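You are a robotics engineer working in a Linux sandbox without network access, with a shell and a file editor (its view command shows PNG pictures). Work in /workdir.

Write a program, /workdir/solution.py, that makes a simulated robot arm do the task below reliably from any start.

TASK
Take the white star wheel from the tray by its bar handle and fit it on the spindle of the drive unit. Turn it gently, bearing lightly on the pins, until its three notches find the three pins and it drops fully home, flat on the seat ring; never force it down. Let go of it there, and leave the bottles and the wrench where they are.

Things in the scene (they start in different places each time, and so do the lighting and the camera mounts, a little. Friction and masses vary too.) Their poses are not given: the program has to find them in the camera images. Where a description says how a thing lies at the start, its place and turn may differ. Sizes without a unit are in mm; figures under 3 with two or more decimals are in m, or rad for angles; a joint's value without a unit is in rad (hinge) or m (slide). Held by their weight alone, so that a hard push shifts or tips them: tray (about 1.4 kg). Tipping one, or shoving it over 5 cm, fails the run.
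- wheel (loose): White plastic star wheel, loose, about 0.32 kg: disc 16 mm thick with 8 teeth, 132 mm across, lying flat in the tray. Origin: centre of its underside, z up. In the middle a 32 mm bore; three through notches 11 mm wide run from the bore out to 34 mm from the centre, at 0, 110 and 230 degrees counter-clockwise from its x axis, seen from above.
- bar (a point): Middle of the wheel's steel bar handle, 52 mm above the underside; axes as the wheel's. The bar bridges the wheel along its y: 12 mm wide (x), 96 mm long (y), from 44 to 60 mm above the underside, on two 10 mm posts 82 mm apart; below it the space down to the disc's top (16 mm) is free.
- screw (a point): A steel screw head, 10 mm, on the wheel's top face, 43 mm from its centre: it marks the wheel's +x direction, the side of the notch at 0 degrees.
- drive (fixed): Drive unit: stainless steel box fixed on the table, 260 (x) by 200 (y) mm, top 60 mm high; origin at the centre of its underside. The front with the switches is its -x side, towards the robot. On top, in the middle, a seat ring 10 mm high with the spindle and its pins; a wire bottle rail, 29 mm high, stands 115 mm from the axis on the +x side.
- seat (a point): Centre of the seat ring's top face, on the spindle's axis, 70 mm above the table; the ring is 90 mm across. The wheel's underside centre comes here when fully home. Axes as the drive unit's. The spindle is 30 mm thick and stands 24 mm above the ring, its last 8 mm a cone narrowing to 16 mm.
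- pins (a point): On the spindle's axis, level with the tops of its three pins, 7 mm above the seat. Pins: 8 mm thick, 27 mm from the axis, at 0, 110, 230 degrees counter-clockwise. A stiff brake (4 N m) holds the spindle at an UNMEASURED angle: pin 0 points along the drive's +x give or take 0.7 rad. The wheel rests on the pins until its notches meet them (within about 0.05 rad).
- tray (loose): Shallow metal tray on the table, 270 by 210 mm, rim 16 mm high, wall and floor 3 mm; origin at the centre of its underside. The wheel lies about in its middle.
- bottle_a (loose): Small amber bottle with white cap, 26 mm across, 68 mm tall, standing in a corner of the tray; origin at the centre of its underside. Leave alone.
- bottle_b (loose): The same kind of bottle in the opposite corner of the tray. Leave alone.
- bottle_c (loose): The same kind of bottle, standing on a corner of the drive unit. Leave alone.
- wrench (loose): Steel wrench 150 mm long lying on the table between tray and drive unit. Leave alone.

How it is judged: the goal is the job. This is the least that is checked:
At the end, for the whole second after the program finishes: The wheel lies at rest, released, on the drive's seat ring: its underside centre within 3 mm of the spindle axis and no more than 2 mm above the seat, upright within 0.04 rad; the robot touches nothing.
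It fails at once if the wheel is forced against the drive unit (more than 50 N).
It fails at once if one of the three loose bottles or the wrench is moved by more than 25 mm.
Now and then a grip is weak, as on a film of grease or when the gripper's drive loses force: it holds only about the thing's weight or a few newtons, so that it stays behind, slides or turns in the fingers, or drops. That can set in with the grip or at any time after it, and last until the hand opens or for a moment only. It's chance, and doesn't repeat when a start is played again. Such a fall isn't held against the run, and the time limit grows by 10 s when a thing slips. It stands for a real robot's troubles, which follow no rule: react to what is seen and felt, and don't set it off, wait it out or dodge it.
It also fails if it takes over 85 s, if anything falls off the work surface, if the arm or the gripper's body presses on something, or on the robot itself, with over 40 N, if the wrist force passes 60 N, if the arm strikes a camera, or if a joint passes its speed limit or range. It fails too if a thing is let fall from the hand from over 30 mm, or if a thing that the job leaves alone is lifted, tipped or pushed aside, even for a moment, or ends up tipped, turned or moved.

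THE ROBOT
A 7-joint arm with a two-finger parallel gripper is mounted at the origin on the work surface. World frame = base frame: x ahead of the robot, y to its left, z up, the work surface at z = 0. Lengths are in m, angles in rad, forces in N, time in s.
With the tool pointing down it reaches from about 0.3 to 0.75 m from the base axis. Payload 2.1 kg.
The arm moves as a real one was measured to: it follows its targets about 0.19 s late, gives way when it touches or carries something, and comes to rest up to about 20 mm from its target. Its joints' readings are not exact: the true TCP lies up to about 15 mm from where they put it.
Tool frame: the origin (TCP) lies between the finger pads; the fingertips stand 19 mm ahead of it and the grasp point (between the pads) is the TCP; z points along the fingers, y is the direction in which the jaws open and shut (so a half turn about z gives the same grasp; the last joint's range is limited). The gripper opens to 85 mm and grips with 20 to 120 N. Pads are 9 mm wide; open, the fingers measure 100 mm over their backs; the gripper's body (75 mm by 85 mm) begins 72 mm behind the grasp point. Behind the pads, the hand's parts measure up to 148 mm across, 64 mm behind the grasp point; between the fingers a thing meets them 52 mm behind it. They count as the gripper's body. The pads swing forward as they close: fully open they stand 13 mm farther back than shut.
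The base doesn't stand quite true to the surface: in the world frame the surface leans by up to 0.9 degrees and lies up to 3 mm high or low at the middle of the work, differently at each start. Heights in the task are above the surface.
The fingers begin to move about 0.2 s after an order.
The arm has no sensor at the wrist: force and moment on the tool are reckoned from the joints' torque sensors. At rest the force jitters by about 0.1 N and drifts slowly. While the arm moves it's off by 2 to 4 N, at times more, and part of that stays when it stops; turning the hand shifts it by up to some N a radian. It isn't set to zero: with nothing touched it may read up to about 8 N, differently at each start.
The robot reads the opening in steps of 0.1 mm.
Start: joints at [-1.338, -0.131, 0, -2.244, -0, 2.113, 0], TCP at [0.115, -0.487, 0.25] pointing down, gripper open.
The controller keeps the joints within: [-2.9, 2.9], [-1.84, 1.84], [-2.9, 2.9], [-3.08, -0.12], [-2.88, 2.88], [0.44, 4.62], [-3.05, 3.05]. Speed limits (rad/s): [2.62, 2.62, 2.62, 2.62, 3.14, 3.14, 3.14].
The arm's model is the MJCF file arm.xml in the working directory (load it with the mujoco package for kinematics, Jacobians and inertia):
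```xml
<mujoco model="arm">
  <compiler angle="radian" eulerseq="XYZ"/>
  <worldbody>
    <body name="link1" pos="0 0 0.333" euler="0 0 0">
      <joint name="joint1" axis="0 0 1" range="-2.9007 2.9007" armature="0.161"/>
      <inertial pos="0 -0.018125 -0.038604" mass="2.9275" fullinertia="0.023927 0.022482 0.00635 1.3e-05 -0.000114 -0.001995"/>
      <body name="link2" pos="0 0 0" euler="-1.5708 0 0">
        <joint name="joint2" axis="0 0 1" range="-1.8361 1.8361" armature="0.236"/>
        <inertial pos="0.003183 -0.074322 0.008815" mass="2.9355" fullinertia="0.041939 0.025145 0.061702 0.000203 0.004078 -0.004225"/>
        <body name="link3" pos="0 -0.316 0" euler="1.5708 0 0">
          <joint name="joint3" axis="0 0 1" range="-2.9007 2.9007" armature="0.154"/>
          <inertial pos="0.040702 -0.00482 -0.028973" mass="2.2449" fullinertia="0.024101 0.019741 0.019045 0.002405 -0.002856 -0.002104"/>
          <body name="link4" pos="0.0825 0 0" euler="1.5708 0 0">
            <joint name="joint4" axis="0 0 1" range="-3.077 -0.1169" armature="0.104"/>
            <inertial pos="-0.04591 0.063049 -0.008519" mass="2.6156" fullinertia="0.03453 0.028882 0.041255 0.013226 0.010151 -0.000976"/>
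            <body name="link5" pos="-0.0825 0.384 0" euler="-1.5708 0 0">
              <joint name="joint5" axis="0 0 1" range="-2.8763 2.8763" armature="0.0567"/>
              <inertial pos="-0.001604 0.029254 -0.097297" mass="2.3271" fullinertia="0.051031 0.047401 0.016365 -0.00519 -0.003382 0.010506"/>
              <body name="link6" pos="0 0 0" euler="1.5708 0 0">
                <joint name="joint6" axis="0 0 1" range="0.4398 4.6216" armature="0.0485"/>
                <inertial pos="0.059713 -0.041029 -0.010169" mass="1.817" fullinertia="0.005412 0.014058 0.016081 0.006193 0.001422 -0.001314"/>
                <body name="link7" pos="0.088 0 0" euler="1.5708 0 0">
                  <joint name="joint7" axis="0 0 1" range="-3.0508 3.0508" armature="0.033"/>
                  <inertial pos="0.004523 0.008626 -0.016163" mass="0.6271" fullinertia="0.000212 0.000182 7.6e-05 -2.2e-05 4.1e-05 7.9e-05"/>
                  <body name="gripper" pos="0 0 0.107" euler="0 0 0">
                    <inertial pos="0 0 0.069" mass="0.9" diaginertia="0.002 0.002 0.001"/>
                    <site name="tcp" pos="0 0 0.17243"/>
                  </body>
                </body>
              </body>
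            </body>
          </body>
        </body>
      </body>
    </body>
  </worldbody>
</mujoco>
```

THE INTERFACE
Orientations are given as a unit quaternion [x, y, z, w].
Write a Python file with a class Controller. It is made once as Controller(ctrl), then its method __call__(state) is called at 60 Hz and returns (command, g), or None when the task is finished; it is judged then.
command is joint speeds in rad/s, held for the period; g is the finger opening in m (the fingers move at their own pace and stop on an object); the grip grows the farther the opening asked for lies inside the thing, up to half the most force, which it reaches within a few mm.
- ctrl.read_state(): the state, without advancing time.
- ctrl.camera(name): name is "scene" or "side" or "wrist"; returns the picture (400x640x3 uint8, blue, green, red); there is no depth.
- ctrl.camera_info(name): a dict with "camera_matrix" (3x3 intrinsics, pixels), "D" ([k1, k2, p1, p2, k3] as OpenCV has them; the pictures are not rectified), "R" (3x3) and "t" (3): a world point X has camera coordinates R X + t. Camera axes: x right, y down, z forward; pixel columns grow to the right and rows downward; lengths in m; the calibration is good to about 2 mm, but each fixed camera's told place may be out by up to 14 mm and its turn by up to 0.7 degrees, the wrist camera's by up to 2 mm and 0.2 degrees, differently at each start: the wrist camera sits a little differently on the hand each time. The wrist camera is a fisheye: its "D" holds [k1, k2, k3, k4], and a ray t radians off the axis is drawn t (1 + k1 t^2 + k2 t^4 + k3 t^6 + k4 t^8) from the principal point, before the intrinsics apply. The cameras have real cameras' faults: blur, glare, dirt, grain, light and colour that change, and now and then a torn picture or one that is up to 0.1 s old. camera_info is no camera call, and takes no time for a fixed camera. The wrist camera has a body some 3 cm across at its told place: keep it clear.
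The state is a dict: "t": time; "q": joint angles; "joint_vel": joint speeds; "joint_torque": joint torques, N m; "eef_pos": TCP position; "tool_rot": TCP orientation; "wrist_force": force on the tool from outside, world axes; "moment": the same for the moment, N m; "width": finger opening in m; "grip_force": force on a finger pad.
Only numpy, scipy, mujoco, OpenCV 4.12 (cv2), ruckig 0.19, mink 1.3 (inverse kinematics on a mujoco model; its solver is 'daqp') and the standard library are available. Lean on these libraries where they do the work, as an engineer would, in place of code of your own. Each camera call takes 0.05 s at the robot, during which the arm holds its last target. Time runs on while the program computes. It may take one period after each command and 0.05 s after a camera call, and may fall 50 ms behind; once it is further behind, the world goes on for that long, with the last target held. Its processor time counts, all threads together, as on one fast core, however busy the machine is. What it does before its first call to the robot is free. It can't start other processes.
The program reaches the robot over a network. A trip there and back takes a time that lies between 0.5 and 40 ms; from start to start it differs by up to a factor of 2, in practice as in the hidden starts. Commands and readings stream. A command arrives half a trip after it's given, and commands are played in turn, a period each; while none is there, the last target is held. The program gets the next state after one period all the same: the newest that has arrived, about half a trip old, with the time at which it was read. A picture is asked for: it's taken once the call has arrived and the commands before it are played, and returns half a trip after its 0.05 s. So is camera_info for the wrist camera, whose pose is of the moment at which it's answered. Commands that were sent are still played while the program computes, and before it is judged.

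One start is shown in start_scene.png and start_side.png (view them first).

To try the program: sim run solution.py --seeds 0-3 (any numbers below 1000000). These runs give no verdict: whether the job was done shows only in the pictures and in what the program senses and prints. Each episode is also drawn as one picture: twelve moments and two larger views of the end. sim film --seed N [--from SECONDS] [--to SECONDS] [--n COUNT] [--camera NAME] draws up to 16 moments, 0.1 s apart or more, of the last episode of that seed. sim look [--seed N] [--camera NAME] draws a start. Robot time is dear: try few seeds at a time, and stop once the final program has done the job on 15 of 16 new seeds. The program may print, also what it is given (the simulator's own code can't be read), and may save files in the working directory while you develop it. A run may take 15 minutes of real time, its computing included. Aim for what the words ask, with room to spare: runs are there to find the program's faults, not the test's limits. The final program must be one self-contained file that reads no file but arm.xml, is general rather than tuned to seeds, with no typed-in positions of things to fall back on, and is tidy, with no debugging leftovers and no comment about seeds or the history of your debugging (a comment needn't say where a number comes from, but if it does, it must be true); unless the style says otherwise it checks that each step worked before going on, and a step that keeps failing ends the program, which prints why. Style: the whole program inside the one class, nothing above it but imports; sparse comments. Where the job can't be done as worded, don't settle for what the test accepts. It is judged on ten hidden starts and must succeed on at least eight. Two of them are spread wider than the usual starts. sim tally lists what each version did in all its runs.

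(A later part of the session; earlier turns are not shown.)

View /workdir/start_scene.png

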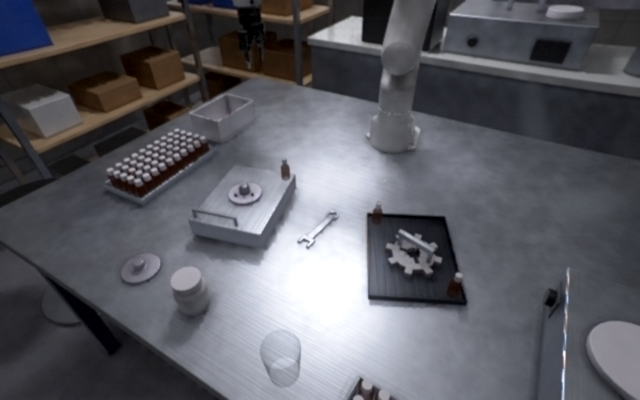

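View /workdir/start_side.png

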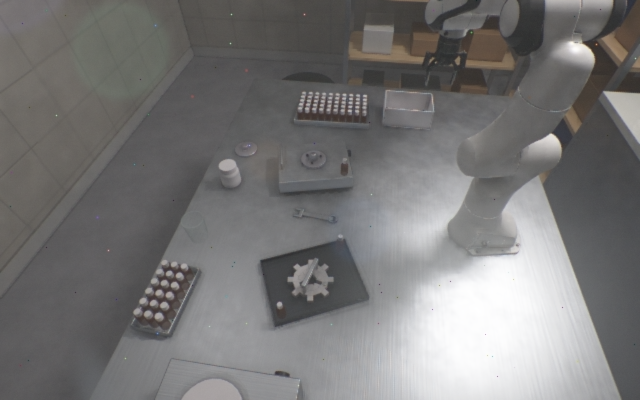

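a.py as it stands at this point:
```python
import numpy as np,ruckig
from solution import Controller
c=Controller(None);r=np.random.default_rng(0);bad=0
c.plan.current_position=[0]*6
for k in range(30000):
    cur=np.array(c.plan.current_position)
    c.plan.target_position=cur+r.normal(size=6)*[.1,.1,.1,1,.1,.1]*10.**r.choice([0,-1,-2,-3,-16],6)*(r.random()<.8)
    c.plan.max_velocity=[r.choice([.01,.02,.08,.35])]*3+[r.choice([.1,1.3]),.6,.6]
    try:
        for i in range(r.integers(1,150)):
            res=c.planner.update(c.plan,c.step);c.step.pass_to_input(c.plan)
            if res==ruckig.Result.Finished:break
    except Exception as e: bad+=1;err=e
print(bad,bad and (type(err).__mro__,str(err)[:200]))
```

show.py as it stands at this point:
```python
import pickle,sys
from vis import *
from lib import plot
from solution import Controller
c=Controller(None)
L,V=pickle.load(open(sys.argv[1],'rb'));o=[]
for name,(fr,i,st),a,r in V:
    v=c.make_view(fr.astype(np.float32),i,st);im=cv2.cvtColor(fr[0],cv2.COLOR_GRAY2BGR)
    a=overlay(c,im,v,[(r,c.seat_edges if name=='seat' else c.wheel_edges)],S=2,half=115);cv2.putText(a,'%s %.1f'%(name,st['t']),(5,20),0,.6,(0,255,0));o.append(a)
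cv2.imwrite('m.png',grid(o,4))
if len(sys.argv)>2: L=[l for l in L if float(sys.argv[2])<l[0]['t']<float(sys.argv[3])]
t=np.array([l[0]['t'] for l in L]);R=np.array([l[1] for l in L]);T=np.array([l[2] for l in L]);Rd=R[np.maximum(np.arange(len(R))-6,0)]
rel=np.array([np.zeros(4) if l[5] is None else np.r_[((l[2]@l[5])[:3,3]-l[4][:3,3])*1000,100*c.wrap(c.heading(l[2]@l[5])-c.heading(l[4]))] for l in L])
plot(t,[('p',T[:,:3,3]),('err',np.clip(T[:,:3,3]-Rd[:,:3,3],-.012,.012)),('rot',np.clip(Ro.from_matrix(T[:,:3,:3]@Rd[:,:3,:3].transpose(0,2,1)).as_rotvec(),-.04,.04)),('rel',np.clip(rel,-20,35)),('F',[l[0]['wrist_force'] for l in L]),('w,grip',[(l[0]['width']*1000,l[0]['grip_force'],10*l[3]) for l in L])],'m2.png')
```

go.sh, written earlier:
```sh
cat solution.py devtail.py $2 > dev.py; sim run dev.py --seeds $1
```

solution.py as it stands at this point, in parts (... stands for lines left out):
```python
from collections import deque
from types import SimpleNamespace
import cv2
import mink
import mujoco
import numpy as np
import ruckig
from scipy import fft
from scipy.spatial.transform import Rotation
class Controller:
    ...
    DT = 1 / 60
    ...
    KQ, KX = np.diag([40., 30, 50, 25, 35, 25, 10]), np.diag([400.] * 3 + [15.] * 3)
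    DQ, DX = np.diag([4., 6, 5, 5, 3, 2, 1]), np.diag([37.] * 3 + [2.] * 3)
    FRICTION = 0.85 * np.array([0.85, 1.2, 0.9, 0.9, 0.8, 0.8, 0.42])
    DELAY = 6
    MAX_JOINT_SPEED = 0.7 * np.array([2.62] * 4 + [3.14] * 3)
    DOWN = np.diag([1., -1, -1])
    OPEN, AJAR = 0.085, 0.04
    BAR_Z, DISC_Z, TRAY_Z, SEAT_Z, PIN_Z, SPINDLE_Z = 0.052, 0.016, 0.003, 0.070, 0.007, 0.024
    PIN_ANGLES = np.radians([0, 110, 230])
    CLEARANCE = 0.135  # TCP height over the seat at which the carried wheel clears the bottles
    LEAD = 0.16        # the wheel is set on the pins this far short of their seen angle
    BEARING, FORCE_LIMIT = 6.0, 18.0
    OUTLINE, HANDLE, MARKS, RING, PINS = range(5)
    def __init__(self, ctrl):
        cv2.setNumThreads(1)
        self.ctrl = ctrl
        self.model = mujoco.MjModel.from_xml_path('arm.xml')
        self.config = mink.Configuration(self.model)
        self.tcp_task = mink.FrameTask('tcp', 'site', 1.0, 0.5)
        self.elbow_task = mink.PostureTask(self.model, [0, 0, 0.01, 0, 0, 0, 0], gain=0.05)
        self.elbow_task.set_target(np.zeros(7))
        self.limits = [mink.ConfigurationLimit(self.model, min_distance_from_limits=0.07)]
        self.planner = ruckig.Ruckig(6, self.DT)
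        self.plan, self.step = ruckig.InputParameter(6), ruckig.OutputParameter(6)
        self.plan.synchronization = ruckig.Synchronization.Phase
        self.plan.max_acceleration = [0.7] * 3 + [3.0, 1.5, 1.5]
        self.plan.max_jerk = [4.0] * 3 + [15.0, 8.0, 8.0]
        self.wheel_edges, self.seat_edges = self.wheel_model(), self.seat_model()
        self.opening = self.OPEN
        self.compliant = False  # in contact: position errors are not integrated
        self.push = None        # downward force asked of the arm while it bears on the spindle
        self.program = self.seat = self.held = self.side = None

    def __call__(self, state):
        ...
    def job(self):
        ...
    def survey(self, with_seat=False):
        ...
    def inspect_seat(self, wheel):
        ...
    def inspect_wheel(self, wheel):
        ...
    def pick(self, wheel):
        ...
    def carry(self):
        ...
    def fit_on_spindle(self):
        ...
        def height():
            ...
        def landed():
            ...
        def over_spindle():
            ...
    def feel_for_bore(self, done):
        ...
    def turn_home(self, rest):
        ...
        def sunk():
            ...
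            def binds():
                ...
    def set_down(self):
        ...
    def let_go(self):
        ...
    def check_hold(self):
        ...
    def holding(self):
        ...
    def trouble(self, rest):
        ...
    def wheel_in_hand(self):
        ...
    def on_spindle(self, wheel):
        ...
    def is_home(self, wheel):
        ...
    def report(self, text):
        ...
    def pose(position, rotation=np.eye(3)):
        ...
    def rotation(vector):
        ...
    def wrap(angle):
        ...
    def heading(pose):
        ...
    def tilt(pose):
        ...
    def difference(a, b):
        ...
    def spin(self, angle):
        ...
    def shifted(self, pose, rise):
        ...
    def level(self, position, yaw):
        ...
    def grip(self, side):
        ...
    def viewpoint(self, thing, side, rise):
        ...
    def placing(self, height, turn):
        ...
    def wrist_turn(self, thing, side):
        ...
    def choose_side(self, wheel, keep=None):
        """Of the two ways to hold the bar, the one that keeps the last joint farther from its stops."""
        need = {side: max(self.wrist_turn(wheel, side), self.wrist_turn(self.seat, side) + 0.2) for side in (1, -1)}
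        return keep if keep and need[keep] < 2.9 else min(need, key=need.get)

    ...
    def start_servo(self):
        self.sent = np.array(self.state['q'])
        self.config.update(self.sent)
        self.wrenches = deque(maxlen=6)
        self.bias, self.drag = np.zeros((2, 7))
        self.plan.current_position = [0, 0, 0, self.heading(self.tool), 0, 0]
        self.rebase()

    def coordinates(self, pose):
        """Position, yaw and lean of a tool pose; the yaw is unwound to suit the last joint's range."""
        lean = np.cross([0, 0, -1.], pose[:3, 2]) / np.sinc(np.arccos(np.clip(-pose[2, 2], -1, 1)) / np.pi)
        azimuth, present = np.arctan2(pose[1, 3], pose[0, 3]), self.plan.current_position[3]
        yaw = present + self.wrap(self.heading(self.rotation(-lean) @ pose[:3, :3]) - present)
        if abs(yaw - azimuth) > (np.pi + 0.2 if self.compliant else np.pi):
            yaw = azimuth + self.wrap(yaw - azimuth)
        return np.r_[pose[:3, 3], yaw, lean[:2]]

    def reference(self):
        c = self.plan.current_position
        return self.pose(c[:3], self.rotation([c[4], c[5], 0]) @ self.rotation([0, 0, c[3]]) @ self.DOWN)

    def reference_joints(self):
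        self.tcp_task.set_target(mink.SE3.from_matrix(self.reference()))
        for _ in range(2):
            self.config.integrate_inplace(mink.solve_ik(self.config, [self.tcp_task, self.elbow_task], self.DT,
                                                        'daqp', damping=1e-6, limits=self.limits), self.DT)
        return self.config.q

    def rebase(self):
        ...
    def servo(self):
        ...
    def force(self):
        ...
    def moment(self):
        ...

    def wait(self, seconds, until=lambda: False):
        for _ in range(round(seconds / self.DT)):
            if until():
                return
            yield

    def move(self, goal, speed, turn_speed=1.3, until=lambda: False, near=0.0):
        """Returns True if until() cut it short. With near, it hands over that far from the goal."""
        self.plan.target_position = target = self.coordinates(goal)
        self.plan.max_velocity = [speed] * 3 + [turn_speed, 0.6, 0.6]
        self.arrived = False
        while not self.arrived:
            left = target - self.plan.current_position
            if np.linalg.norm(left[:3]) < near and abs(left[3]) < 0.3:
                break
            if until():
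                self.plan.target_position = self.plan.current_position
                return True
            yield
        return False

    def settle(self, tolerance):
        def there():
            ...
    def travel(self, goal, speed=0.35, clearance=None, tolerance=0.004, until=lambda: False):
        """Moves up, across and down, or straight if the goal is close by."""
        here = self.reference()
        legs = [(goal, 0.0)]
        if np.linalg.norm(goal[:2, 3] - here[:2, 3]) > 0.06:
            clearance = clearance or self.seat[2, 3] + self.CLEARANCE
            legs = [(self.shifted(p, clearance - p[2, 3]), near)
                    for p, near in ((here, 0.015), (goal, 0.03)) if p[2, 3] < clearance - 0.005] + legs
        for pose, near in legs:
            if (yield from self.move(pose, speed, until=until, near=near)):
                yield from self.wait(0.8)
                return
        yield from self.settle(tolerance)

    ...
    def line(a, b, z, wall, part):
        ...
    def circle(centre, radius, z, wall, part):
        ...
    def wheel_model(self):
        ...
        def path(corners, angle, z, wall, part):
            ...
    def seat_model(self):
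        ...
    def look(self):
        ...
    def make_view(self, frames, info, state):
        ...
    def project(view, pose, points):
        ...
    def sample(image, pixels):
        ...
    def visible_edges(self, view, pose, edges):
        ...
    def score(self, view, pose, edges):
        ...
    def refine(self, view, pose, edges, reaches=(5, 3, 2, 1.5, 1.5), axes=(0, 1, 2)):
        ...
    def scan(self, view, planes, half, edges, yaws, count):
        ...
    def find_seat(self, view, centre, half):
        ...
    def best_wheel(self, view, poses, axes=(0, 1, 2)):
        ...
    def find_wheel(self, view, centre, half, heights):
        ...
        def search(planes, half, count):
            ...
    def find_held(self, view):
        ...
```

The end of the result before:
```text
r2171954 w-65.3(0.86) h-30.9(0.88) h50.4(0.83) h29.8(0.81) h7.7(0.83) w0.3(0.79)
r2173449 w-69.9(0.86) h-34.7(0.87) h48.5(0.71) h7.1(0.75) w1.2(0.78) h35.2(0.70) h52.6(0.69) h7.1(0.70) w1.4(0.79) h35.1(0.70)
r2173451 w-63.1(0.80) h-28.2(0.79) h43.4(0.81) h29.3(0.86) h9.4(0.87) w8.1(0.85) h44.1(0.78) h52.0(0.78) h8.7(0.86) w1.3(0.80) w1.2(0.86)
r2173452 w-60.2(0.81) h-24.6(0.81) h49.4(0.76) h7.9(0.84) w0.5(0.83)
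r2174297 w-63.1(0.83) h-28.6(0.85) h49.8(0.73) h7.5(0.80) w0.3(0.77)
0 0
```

```bash
cd /workdir; python - <<'E'
s=open('solution.py').read()
def rep(a,b):
    global s
    assert s.count(a)==1,(s.count(a),a)
    s=s.replace(a,b)
def block(a,b,new):
    global s
    i=s.index(a);j=s.index(b,i);s=s[:i]+new+s[j:]
block("    def coordinates(","    def reference(",'''    def coordinates(self, pose, unwind=False):
        """Position, yaw and lean of a tool pose. The yaw is the nearest one, or the one that suits the last joint."""
        lean = np.cross([0, 0, -1.], pose[:3, 2]) / np.sinc(np.arccos(np.clip(-pose[2, 2], -1, 1)) / np.pi)
        middle = np.arctan2(pose[1, 3], pose[0, 3]) if unwind else self.plan.current_position[3]
        yaw = middle + self.wrap(self.heading(self.rotation(-lean) @ pose[:3, :3]) - middle)
        return np.r_[pose[:3, 3], yaw, lean[:2]]

''')
rep("until=lambda: False, near=0.0):","until=lambda: False, near=0.0, unwind=False):")
rep("target = self.coordinates(goal)","target = self.coordinates(goal, unwind)")
block("        legs = [(goal, 0.0)]","            if (yield from self.move(pose",'''        legs = [(goal, 0.0, True)]
        if np.linalg.norm(goal[:2, 3] - here[:2, 3]) > 0.06:
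            clearance = clearance or self.seat[2, 3] + self.CLEARANCE
            legs = [(self.shifted(pose, clearance - pose[2, 3]), near, unwind)
                    for pose, near, unwind in ((here, 0.015, False), (goal, 0.03, True))
                    if pose[2, 3] < clearance - 0.005] + legs
        for pose, near, unwind in legs:
''')
rep("until=until, near=near)","until=until, near=near, unwind=unwind)")
open('solution.py','w').write(s)
E
cat > a.py <<'E'
import numpy as np
from solution import Controller
np.set_printoptions(precision=2,suppress=True)
for r in (.42,.55,.72):
  for Y in (3.0,3.14,3.3):
    c=Controller(None);c.config.update(np.array([0,0,0,-2.2,0,2.2,0]));qs=[]
    for y in np.r_[np.linspace(0,Y,150),[Y]*30]:
        c.plan.current_position=[r,0,.08,y,0,0];qs.append(c.reference_joints())
    T=c.config.get_transform_frame_to_world('tcp','site').as_matrix()
    print(r,Y,qs[-1],np.array(c.difference(T,c.reference()))*1000,abs(np.diff(qs[30:],axis=0)).max(0)*60)
E
python a.py; sh go.sh 3,5,7,8
```

```text
0.42 3.0 [ 0.31 -0.04 -0.31 -2.66 -0.03  2.62 -2.98] [0.07 0.23] [15.46  0.11 15.59  0.02  1.42  0.01  1.21]
0.42 3.14 [ 1.22 -0.12 -1.25 -2.66 -0.22  2.61 -2.98] [0.19 0.16] [17.63  0.84 17.86  0.07  1.83  0.18  1.26]
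0.42 3.3 [ 1.39 -0.24 -1.45 -2.64 -0.45  2.57 -2.98] [0.11 0.07] [18.29  1.07 18.51  0.14  1.93  0.44  1.33]
0.55 3.0 [-0.06  0.27  0.06 -2.22 -0.03  2.49 -2.98] [0.   0.01] [3.71 0.03 3.68 0.   1.63 0.01 1.21]
0.55 3.14 [-0.48  0.31  0.48 -2.22 -0.23  2.48 -2.98] [0.02 0.05] [4.09 0.52 4.06 0.07 1.83 0.23 1.26]
0.55 3.3 [-0.83  0.41  0.83 -2.2  -0.46  2.43 -2.98] [0.03 0.05] [4.3  1.03 4.27 0.15 1.98 0.55 1.33]
0.72 3.0 [-0.03  0.73  0.04 -1.46 -0.04  2.19 -2.98] [0. 0.] [2.01 0.03 2.58 0.01 2.1  0.02 1.21]
0.72 3.14 [-0.28  0.76  0.36 -1.46 -0.3   2.16 -2.98] [0.01 0.02] [2.25 0.55 2.88 0.11 2.43 0.39 1.26]
0.72 3.3 [-0.54  0.88  0.73 -1.43 -0.63  2.08 -2.98] [0.01 0.05] [2.36 1.37 3.12 0.24 2.93 1.03 1.33]
seed 3: ran (27.74 s, 1.29 s of it while the program computed)
  peaks (forces smoothed over 0.04 s; joint_speed as a share of its limit): {'wrist_N': 5.87, 'joint_speed': 0.49}
  printed:
    data/r177901206.pkl
      2.5 seat [479.063 202.323  58.127  -0.422   0.      0.   ] [0.   0.   0.   0.94 0.95] cpu 0.80 
      2.5 wheel [ 616.831 -343.953   21.469    0.944    0.       0.   ] [0.77 0.39 0.56 0.   0.  ] cpu 1.64 
      6.4 seat [481.277 211.851  69.891  -0.427   0.      0.   ] [0.   0.   0.   0.95 0.74] cpu 0.14 
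     10.1 wheel [ 603.456 -347.704    6.799    0.958    0.       0.   ] [0.95 0.5  0.79 0.   0.  ] cpu 0.09 
     14.6 held [ 602.82  -347.254   41.635    0.96    -0.       0.001] [0.93 0.59 0.75 0.   0.  ] cpu 0.04 inhand [ 0.436  0.655 -1.145  0.     0.     0.   ]
     18.6 held [481.639 211.588 121.699  -0.586   0.001   0.001] [0.91 0.62 0.87 0.   0.  ] cpu 0.02 inhand [ 0.293  0.272 -2.324  0.     0.    -0.   ]
     21.6 held [483.098 212.207  79.078  -0.588  -0.005  -0.002] [0.9  0.59 0.86 0.   0.  ] cpu 0.02 inhand [ 0.446  0.107 -1.933  0.     0.     0.   ]
     24.1 s: the hand sank by 7.1 mm
     26.4 wheel [479.998 211.851  70.933  -0.465   0.      0.   ] [0.94 0.7  0.83 0.   0.  ] cpu 0.08 
     26.2 s: the wheel is home and released
seed 5: ran (29.1 s, 1.32 s of it while the program computed)
  peaks (forces smoothed over 0.04 s; joint_speed as a share of its limit): {'wrist_N': 7.59, 'joint_speed': 0.43}
  printed:
    data/r177902085.pkl
      2.5 seat [472.345 200.96   53.782   0.522   0.      0.   ] [0.   0.   0.   0.75 0.8 ] cpu 0.71 
      2.5 wheel [ 583.233 -256.412   14.251   -1.777    0.       0.   ] [0.77 0.48 0.47 0.   0.  ] cpu 1.19 
      6.5 seat [478.374 206.142  73.087   0.554   0.      0.   ] [0.   0.   0.   0.93 0.91] cpu 0.13 
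      7.6 seat [478.918 205.41   72.902   0.54    0.      0.   ] [0.   0.   0.   0.93 0.88] cpu 0.18 
     11.5 wheel [ 573.312 -257.298    2.805   -1.768    0.       0.   ] [0.95 0.76 0.78 0.   0.  ] cpu 0.14 
     16.0 held [ 574.068 -255.624   38.014   -1.768   -0.002   -0.001] [0.92 0.77 0.87 0.   0.  ] cpu 0.02 inhand [-0.779  0.282 -0.415  0.    -0.     0.   ]
     19.7 held [479.529 206.387 123.871   0.379   0.001   0.001] [0.75 0.75 0.55 0.   0.  ] cpu 0.02 inhand [-0.551  1.353 -2.556  0.     0.     0.   ]
     22.8 held [477.996 204.874  79.897   0.38    0.002   0.001] [0.79 0.66 0.66 0.   0.  ] cpu 0.02 inhand [-0.52   1.416 -2.288 -0.    -0.    -0.   ]
     25.5 s: the hand sank by 6.9 mm
     27.7 wheel [477.552 204.746  74.06    0.524   0.      0.   ] [0.84 0.7  0.83 0.   0.  ] cpu 0.09 
     27.5 s: the wheel is home and released
seed 7: ran (27.1 s, 1.29 s of it while the program computed)
  peaks (forces smoothed over 0.04 s; joint_speed as a share of its limit): {'wrist_N': 6.33, 'joint_speed': 0.43}
  printed:
    data/r177906302.pkl
      2.5 seat [508.249 246.528  65.678  -0.18    0.      0.   ] [0.   0.   0.   0.96 0.93] cpu 0.80 
      2.5 wheel [ 496.702 -184.835   11.56    -1.145    0.       0.   ] [0.86 0.57 0.59 0.   0.  ] cpu 1.28 
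      6.1 seat [512.937 255.939  77.746  -0.188   0.      0.   ] [0.   0.   0.   0.94 0.88] cpu 0.13 
      9.7 wheel [ 488.003 -179.878    6.177   -1.129    0.       0.   ] [0.94 0.7  0.86 0.   0.  ] cpu 0.08 
     14.1 held [ 488.658 -179.347   41.128   -1.129   -0.001   -0.   ] [0.95 0.67 0.67 0.   0.  ] cpu 0.02 inhand [ 0.449  0.7   -0.379  0.    -0.    -0.   ]
     17.7 held [514.571 255.575 128.696  -0.35    0.002   0.001] [0.7  0.73 0.53 0.   0.  ] cpu 0.02 inhand [ 0.619  1.097 -2.601  0.    -0.    -0.   ]
     20.7 held [512.508 255.931  84.323  -0.347   0.     -0.   ] [0.78 0.73 0.56 0.   0.  ] cpu 0.02 inhand [ 0.623  0.845 -1.836  0.    -0.    -0.   ]
     23.4 s: the hand sank by 7.0 mm
     25.7 wheel [511.886 254.958  77.596  -0.211   0.      0.   ] [0.87 0.51 0.67 0.   0.  ] cpu 0.09 
     25.5 s: the wheel is home and released
seed 8: ran (25.88 s, 1.28 s of it while the program computed)
  peaks (forces smoothed over 0.04 s; joint_speed as a share of its limit): {'wrist_N': 6.69, 'joint_speed': 0.43}
  printed:
    data/r177906094.pkl
      2.5 seat [ 520.335 -187.827   71.008    0.166    0.       0.   ] [0.   0.   0.   0.94 0.94] cpu 0.65 
      2.5 wheel [606.911 128.184   6.286  -0.133   0.      0.   ] [0.87 0.44 0.62 0.   0.  ] cpu 0.68 
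      5.8 seat [ 510.925 -180.891   71.084    0.161    0.       0.   ] [0.   0.   0.   0.92 0.92] cpu 0.18 
      9.0 wheel [605.46  137.671   6.275  -0.127   0.      0.   ] [0.94 0.72 0.63 0.   0.  ] cpu 0.08 
     13.4 held [606.025 139.165  41.586  -0.129  -0.001  -0.   ] [0.93 0.78 0.57 0.   0.  ] cpu 0.02 inhand [ 0.081  1.381 -0.695  0.     0.     0.   ]
     16.6 held [ 510.053 -181.276  122.929    0.001   -0.001   -0.   ] [0.71 0.56 0.45 0.   0.  ] cpu 0.29 inhand [-0.205  0.839 -2.578 -0.     0.     0.   ]
     19.8 held [ 512.58  -180.168   79.029    0.005   -0.004    0.002] [0.85 0.72 0.59 0.   0.  ] cpu 0.02 inhand [-0.35   0.986 -1.75  -0.     0.    -0.   ]
     22.2 s: the hand sank by 7.0 mm
     24.5 wheel [ 510.033 -180.687   71.344    0.134    0.       0.   ] [0.76 0.65 0.72 0.   0.  ] cpu 0.09 
     24.3 s: the wheel is home and released
seed 3 drawn, picture: /workdir/pics/film_12_3.png
seed 5 drawn, picture: /workdir/pics/film_12_5.png
seed 7 drawn, picture: /workdir/pics/film_12_7.png
seed 8 drawn, picture: /workdir/pics/film_12_8.png
4 run
```

```bash
cd /workdir; python - <<'E'
s=open('solution.py').read()
def rep(a,b):
    global s
    assert s.count(a)==1,(s.count(a),a)
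    s=s.replace(a,b)
def block(a,b,new):
    global s
    i=s.index(a);j=s.index(b,i);s=s[:i]+new+s[j:]
rep("mink.FrameTask('tcp', 'site', 1.0, 0.5)","mink.FrameTask('tcp', 'site', 1.0, 0.05)")
rep("[0, 0, 0.01, 0, 0, 0, 0], gain=0.05)","[0, 0, 1, 0, 0, 0, 0])")
rep("min_distance_from_limits=0.07","min_distance_from_limits=0.04")
rep("damping=1e-6","damping=1e-8")
rep("""        middle = np.arctan2(pose[1, 3], pose[0, 3]) if unwind else self.plan.current_position[3]
""","""        azimuth = np.arctan2(pose[1, 3], pose[0, 3])
        middle = azimuth if unwind else self.plan.current_position[3]
""")
rep("return np.r_[pose[:3, 3], yaw, lean[:2]]","return np.r_[pose[:3, 3], np.clip(yaw, azimuth - 3, azimuth + 3), lean[:2]]")
rep("self.wrist_turn(self.seat, side) + 0.2)","self.wrist_turn(self.seat, side) + 0.45)")
rep("need[keep] < 2.9","need[keep] < 3")
open('solution.py','w').write(s)
E
python a.py | head -3
cat > mkdrop.sh <<'E'
cat > drop_$1.py <<F
_B2=Controller
class Controller(_B2):
    t0=None
    def __call__(s,st):
        r=super().__call__(st)
        if r is None: return r
        if s.t0 is None and s.held is not None and st['grip_force']>10 and np.hypot(*(s.tool[:2,3]-s.seat[:2,3]))<$1: s.t0=st['t'];print('INJECT',s.t0)
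        if s.t0 and st['t']<s.t0+.25: return r[0],0.018
        return r
F
E
sh mkdrop.sh 0.33; sh mkdrop.sh 0.11;  sh go.sh 9 drop_0.33.py; sh go.sh 10 drop_0.11.py
```

```text
0.42 3.0 [-0.   -0.04  0.   -2.66 -0.    2.62 -3.  ] [0. 0.] [0.   0.   0.   0.   0.   0.   1.21]
0.42 3.14 [ 0.02 -0.04 -0.   -2.67 -0.1   2.63 -3.01] [ 0.15 56.34] [0.15 0.03 0.   0.07 1.01 0.09 1.26]
0.42 3.3 [ 0.03 -0.05 -0.   -2.68 -0.23  2.65 -3.01] [  0.35 124.76] [0.16 0.07 0.   0.17 1.12 0.23 1.33]
seed 9: ran (40.18 s, 2.11 s of it while the program computed)
  peaks (forces smoothed over 0.04 s; joint_speed as a share of its limit): {'wrist_N': 6.33, 'joint_speed': 0.51}
  printed:
    data/r179075772.pkl
      2.5 seat [568.051 257.63   53.066   0.096   0.      0.   ] [0.   0.   0.   0.8  0.94] cpu 0.80 
      2.5 wheel [ 570.476 -319.777   17.792    1.326    0.       0.   ] [0.76 0.46 0.64 0.   0.  ] cpu 1.97 
      6.4 seat [571.354 259.873  69.511   0.109   0.      0.   ] [0.   0.   0.   0.88 0.89] cpu 0.14 
     10.1 wheel [ 557.982 -320.333    7.958    1.332    0.       0.   ] [0.94 0.53 0.72 0.   0.  ] cpu 0.17 
     14.6 held [ 558.785 -319.256   42.783    1.333   -0.001    0.   ] [0.91 0.66 0.68 0.   0.  ] cpu 0.04 inhand [ 0.701 -0.616 -0.779 -0.     0.    -0.   ]
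    INJECT 16.5667
     17.9 s: the wheel slipped on the way
     21.3 wheel [542.268  65.716   1.632   0.563   0.045   0.12 ] [0.85 0.61 0.6  0.   0.  ] cpu 0.74 
     23.9 wheel [542.505  75.169   4.036   0.575  -0.001   0.087] [0.93 0.66 0.85 0.   0.  ] cpu 0.12 
     28.3 held [542.072  77.898  40.409   0.575  -0.002   0.087] [0.93 0.65 0.89 0.   0.  ] cpu 0.02 inhand [ 1.277  2.147  0.97   0.    -0.     0.   ]
     30.9 held [572.493 259.161 122.431  -0.052   0.002   0.001] [0.9  0.5  0.77 0.   0.  ] cpu 0.03 inhand [ 1.043  1.811  0.762  0.    -0.     0.   ]
     33.9 held [572.471 261.173  77.423  -0.05   -0.005  -0.003] [0.93 0.47 0.88 0.   0.  ] cpu 0.02 inhand [ 0.962  1.409  1.009  0.    -0.     0.   ]
     36.5 s: the hand sank by 6.8 mm
     38.8 wheel [569.867 259.701  68.837   0.089   0.      0.   ] [0.87 0.57 0.84 0.   0.  ] cpu 0.09 
     38.6 s: the wheel is home and released
seed 9 drawn, picture: /workdir/pics/film_13_9.png
1 run
seed 10: ran (41.87 s, 1.66 s of it while the program computed)
  peaks (forces smoothed over 0.04 s; joint_speed as a share of its limit): {'wrist_N': 6.5, 'joint_speed': 0.55}
  printed:
    data/r180240920.pkl
      2.5 seat [ 612.58  -267.428   73.537    0.398    0.       0.   ] [0.   0.   0.   0.96 0.93] cpu 0.76 
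      2.5 wheel [549.492 140.255   3.908  -1.496   0.      0.   ] [0.89 0.48 0.64 0.   0.  ] cpu 0.73 
      6.3 seat [ 601.397 -257.258   70.818    0.407    0.       0.   ] [0.   0.   0.   0.93 0.94] cpu 0.17 
      9.9 wheel [549.564 150.542   7.413  -1.49    0.      0.   ] [0.95 0.65 0.9  0.   0.  ] cpu 0.08 
     14.3 held [549.071 150.103  43.11   -1.49   -0.001  -0.001] [0.92 0.73 0.94 0.   0.  ] cpu 0.03 inhand [ 0.955 -0.232  0.085  0.     0.     0.   ]
    INJECT 16.4333
     17.8 s: the wheel slipped on the way
     21.8 wheel [ 602.208 -257.413   94.484    0.141   -0.034    0.556] [0.83 0.6  0.5  0.   0.  ] cpu 0.90 
     24.9 wheel [ 600.229 -243.859   89.936    0.304   -0.264    0.326] [0.92 0.42 0.51 0.   0.  ] cpu 0.08 
     26.5 wheel [ 599.809 -241.686   89.894    0.304   -0.253    0.314] [0.93 0.65 0.85 0.   0.  ] cpu 0.08 
     30.7 held [ 599.597 -242.238  124.077    0.302   -0.252    0.315] [0.8  0.53 0.83 0.   0.  ] cpu 0.04 inhand [-0.033  1.304 -1.289  0.    -0.     0.   ]
     32.3 held [ 602.305 -257.021  122.607    0.246   -0.001   -0.   ] [0.74 0.45 0.72 0.   0.  ] cpu 0.02 inhand [ 0.249  2.045 -2.777  0.     0.     0.   ]
     35.5 held [ 601.538 -256.919   77.524    0.247   -0.001   -0.001] [0.82 0.54 0.86 0.   0.  ] cpu 0.03 inhand [ 0.254  1.969 -1.067  0.     0.     0.   ]
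     38.2 s: the hand sank by 7.0 mm
     40.5 wheel [ 600.528 -256.472   71.302    0.408    0.       0.   ] [0.9  0.63 0.87 0.   0.  ] cpu 0.18 
     40.3 s: the wheel is home and released
seed 10 drawn, picture: /workdir/pics/film_14_10.png
1 run
```

```bash
cd /workdir; python show.py data/r180240920.pkl 20 41; sim film --seed 9 --from 16 --to 31 --n 12 --camera side
```

View /workdir/m.png

View /workdir/m2.png

View /workdir/pics/film_13_9.png

```text
picture: /workdir/pics/part_0_9.png
```

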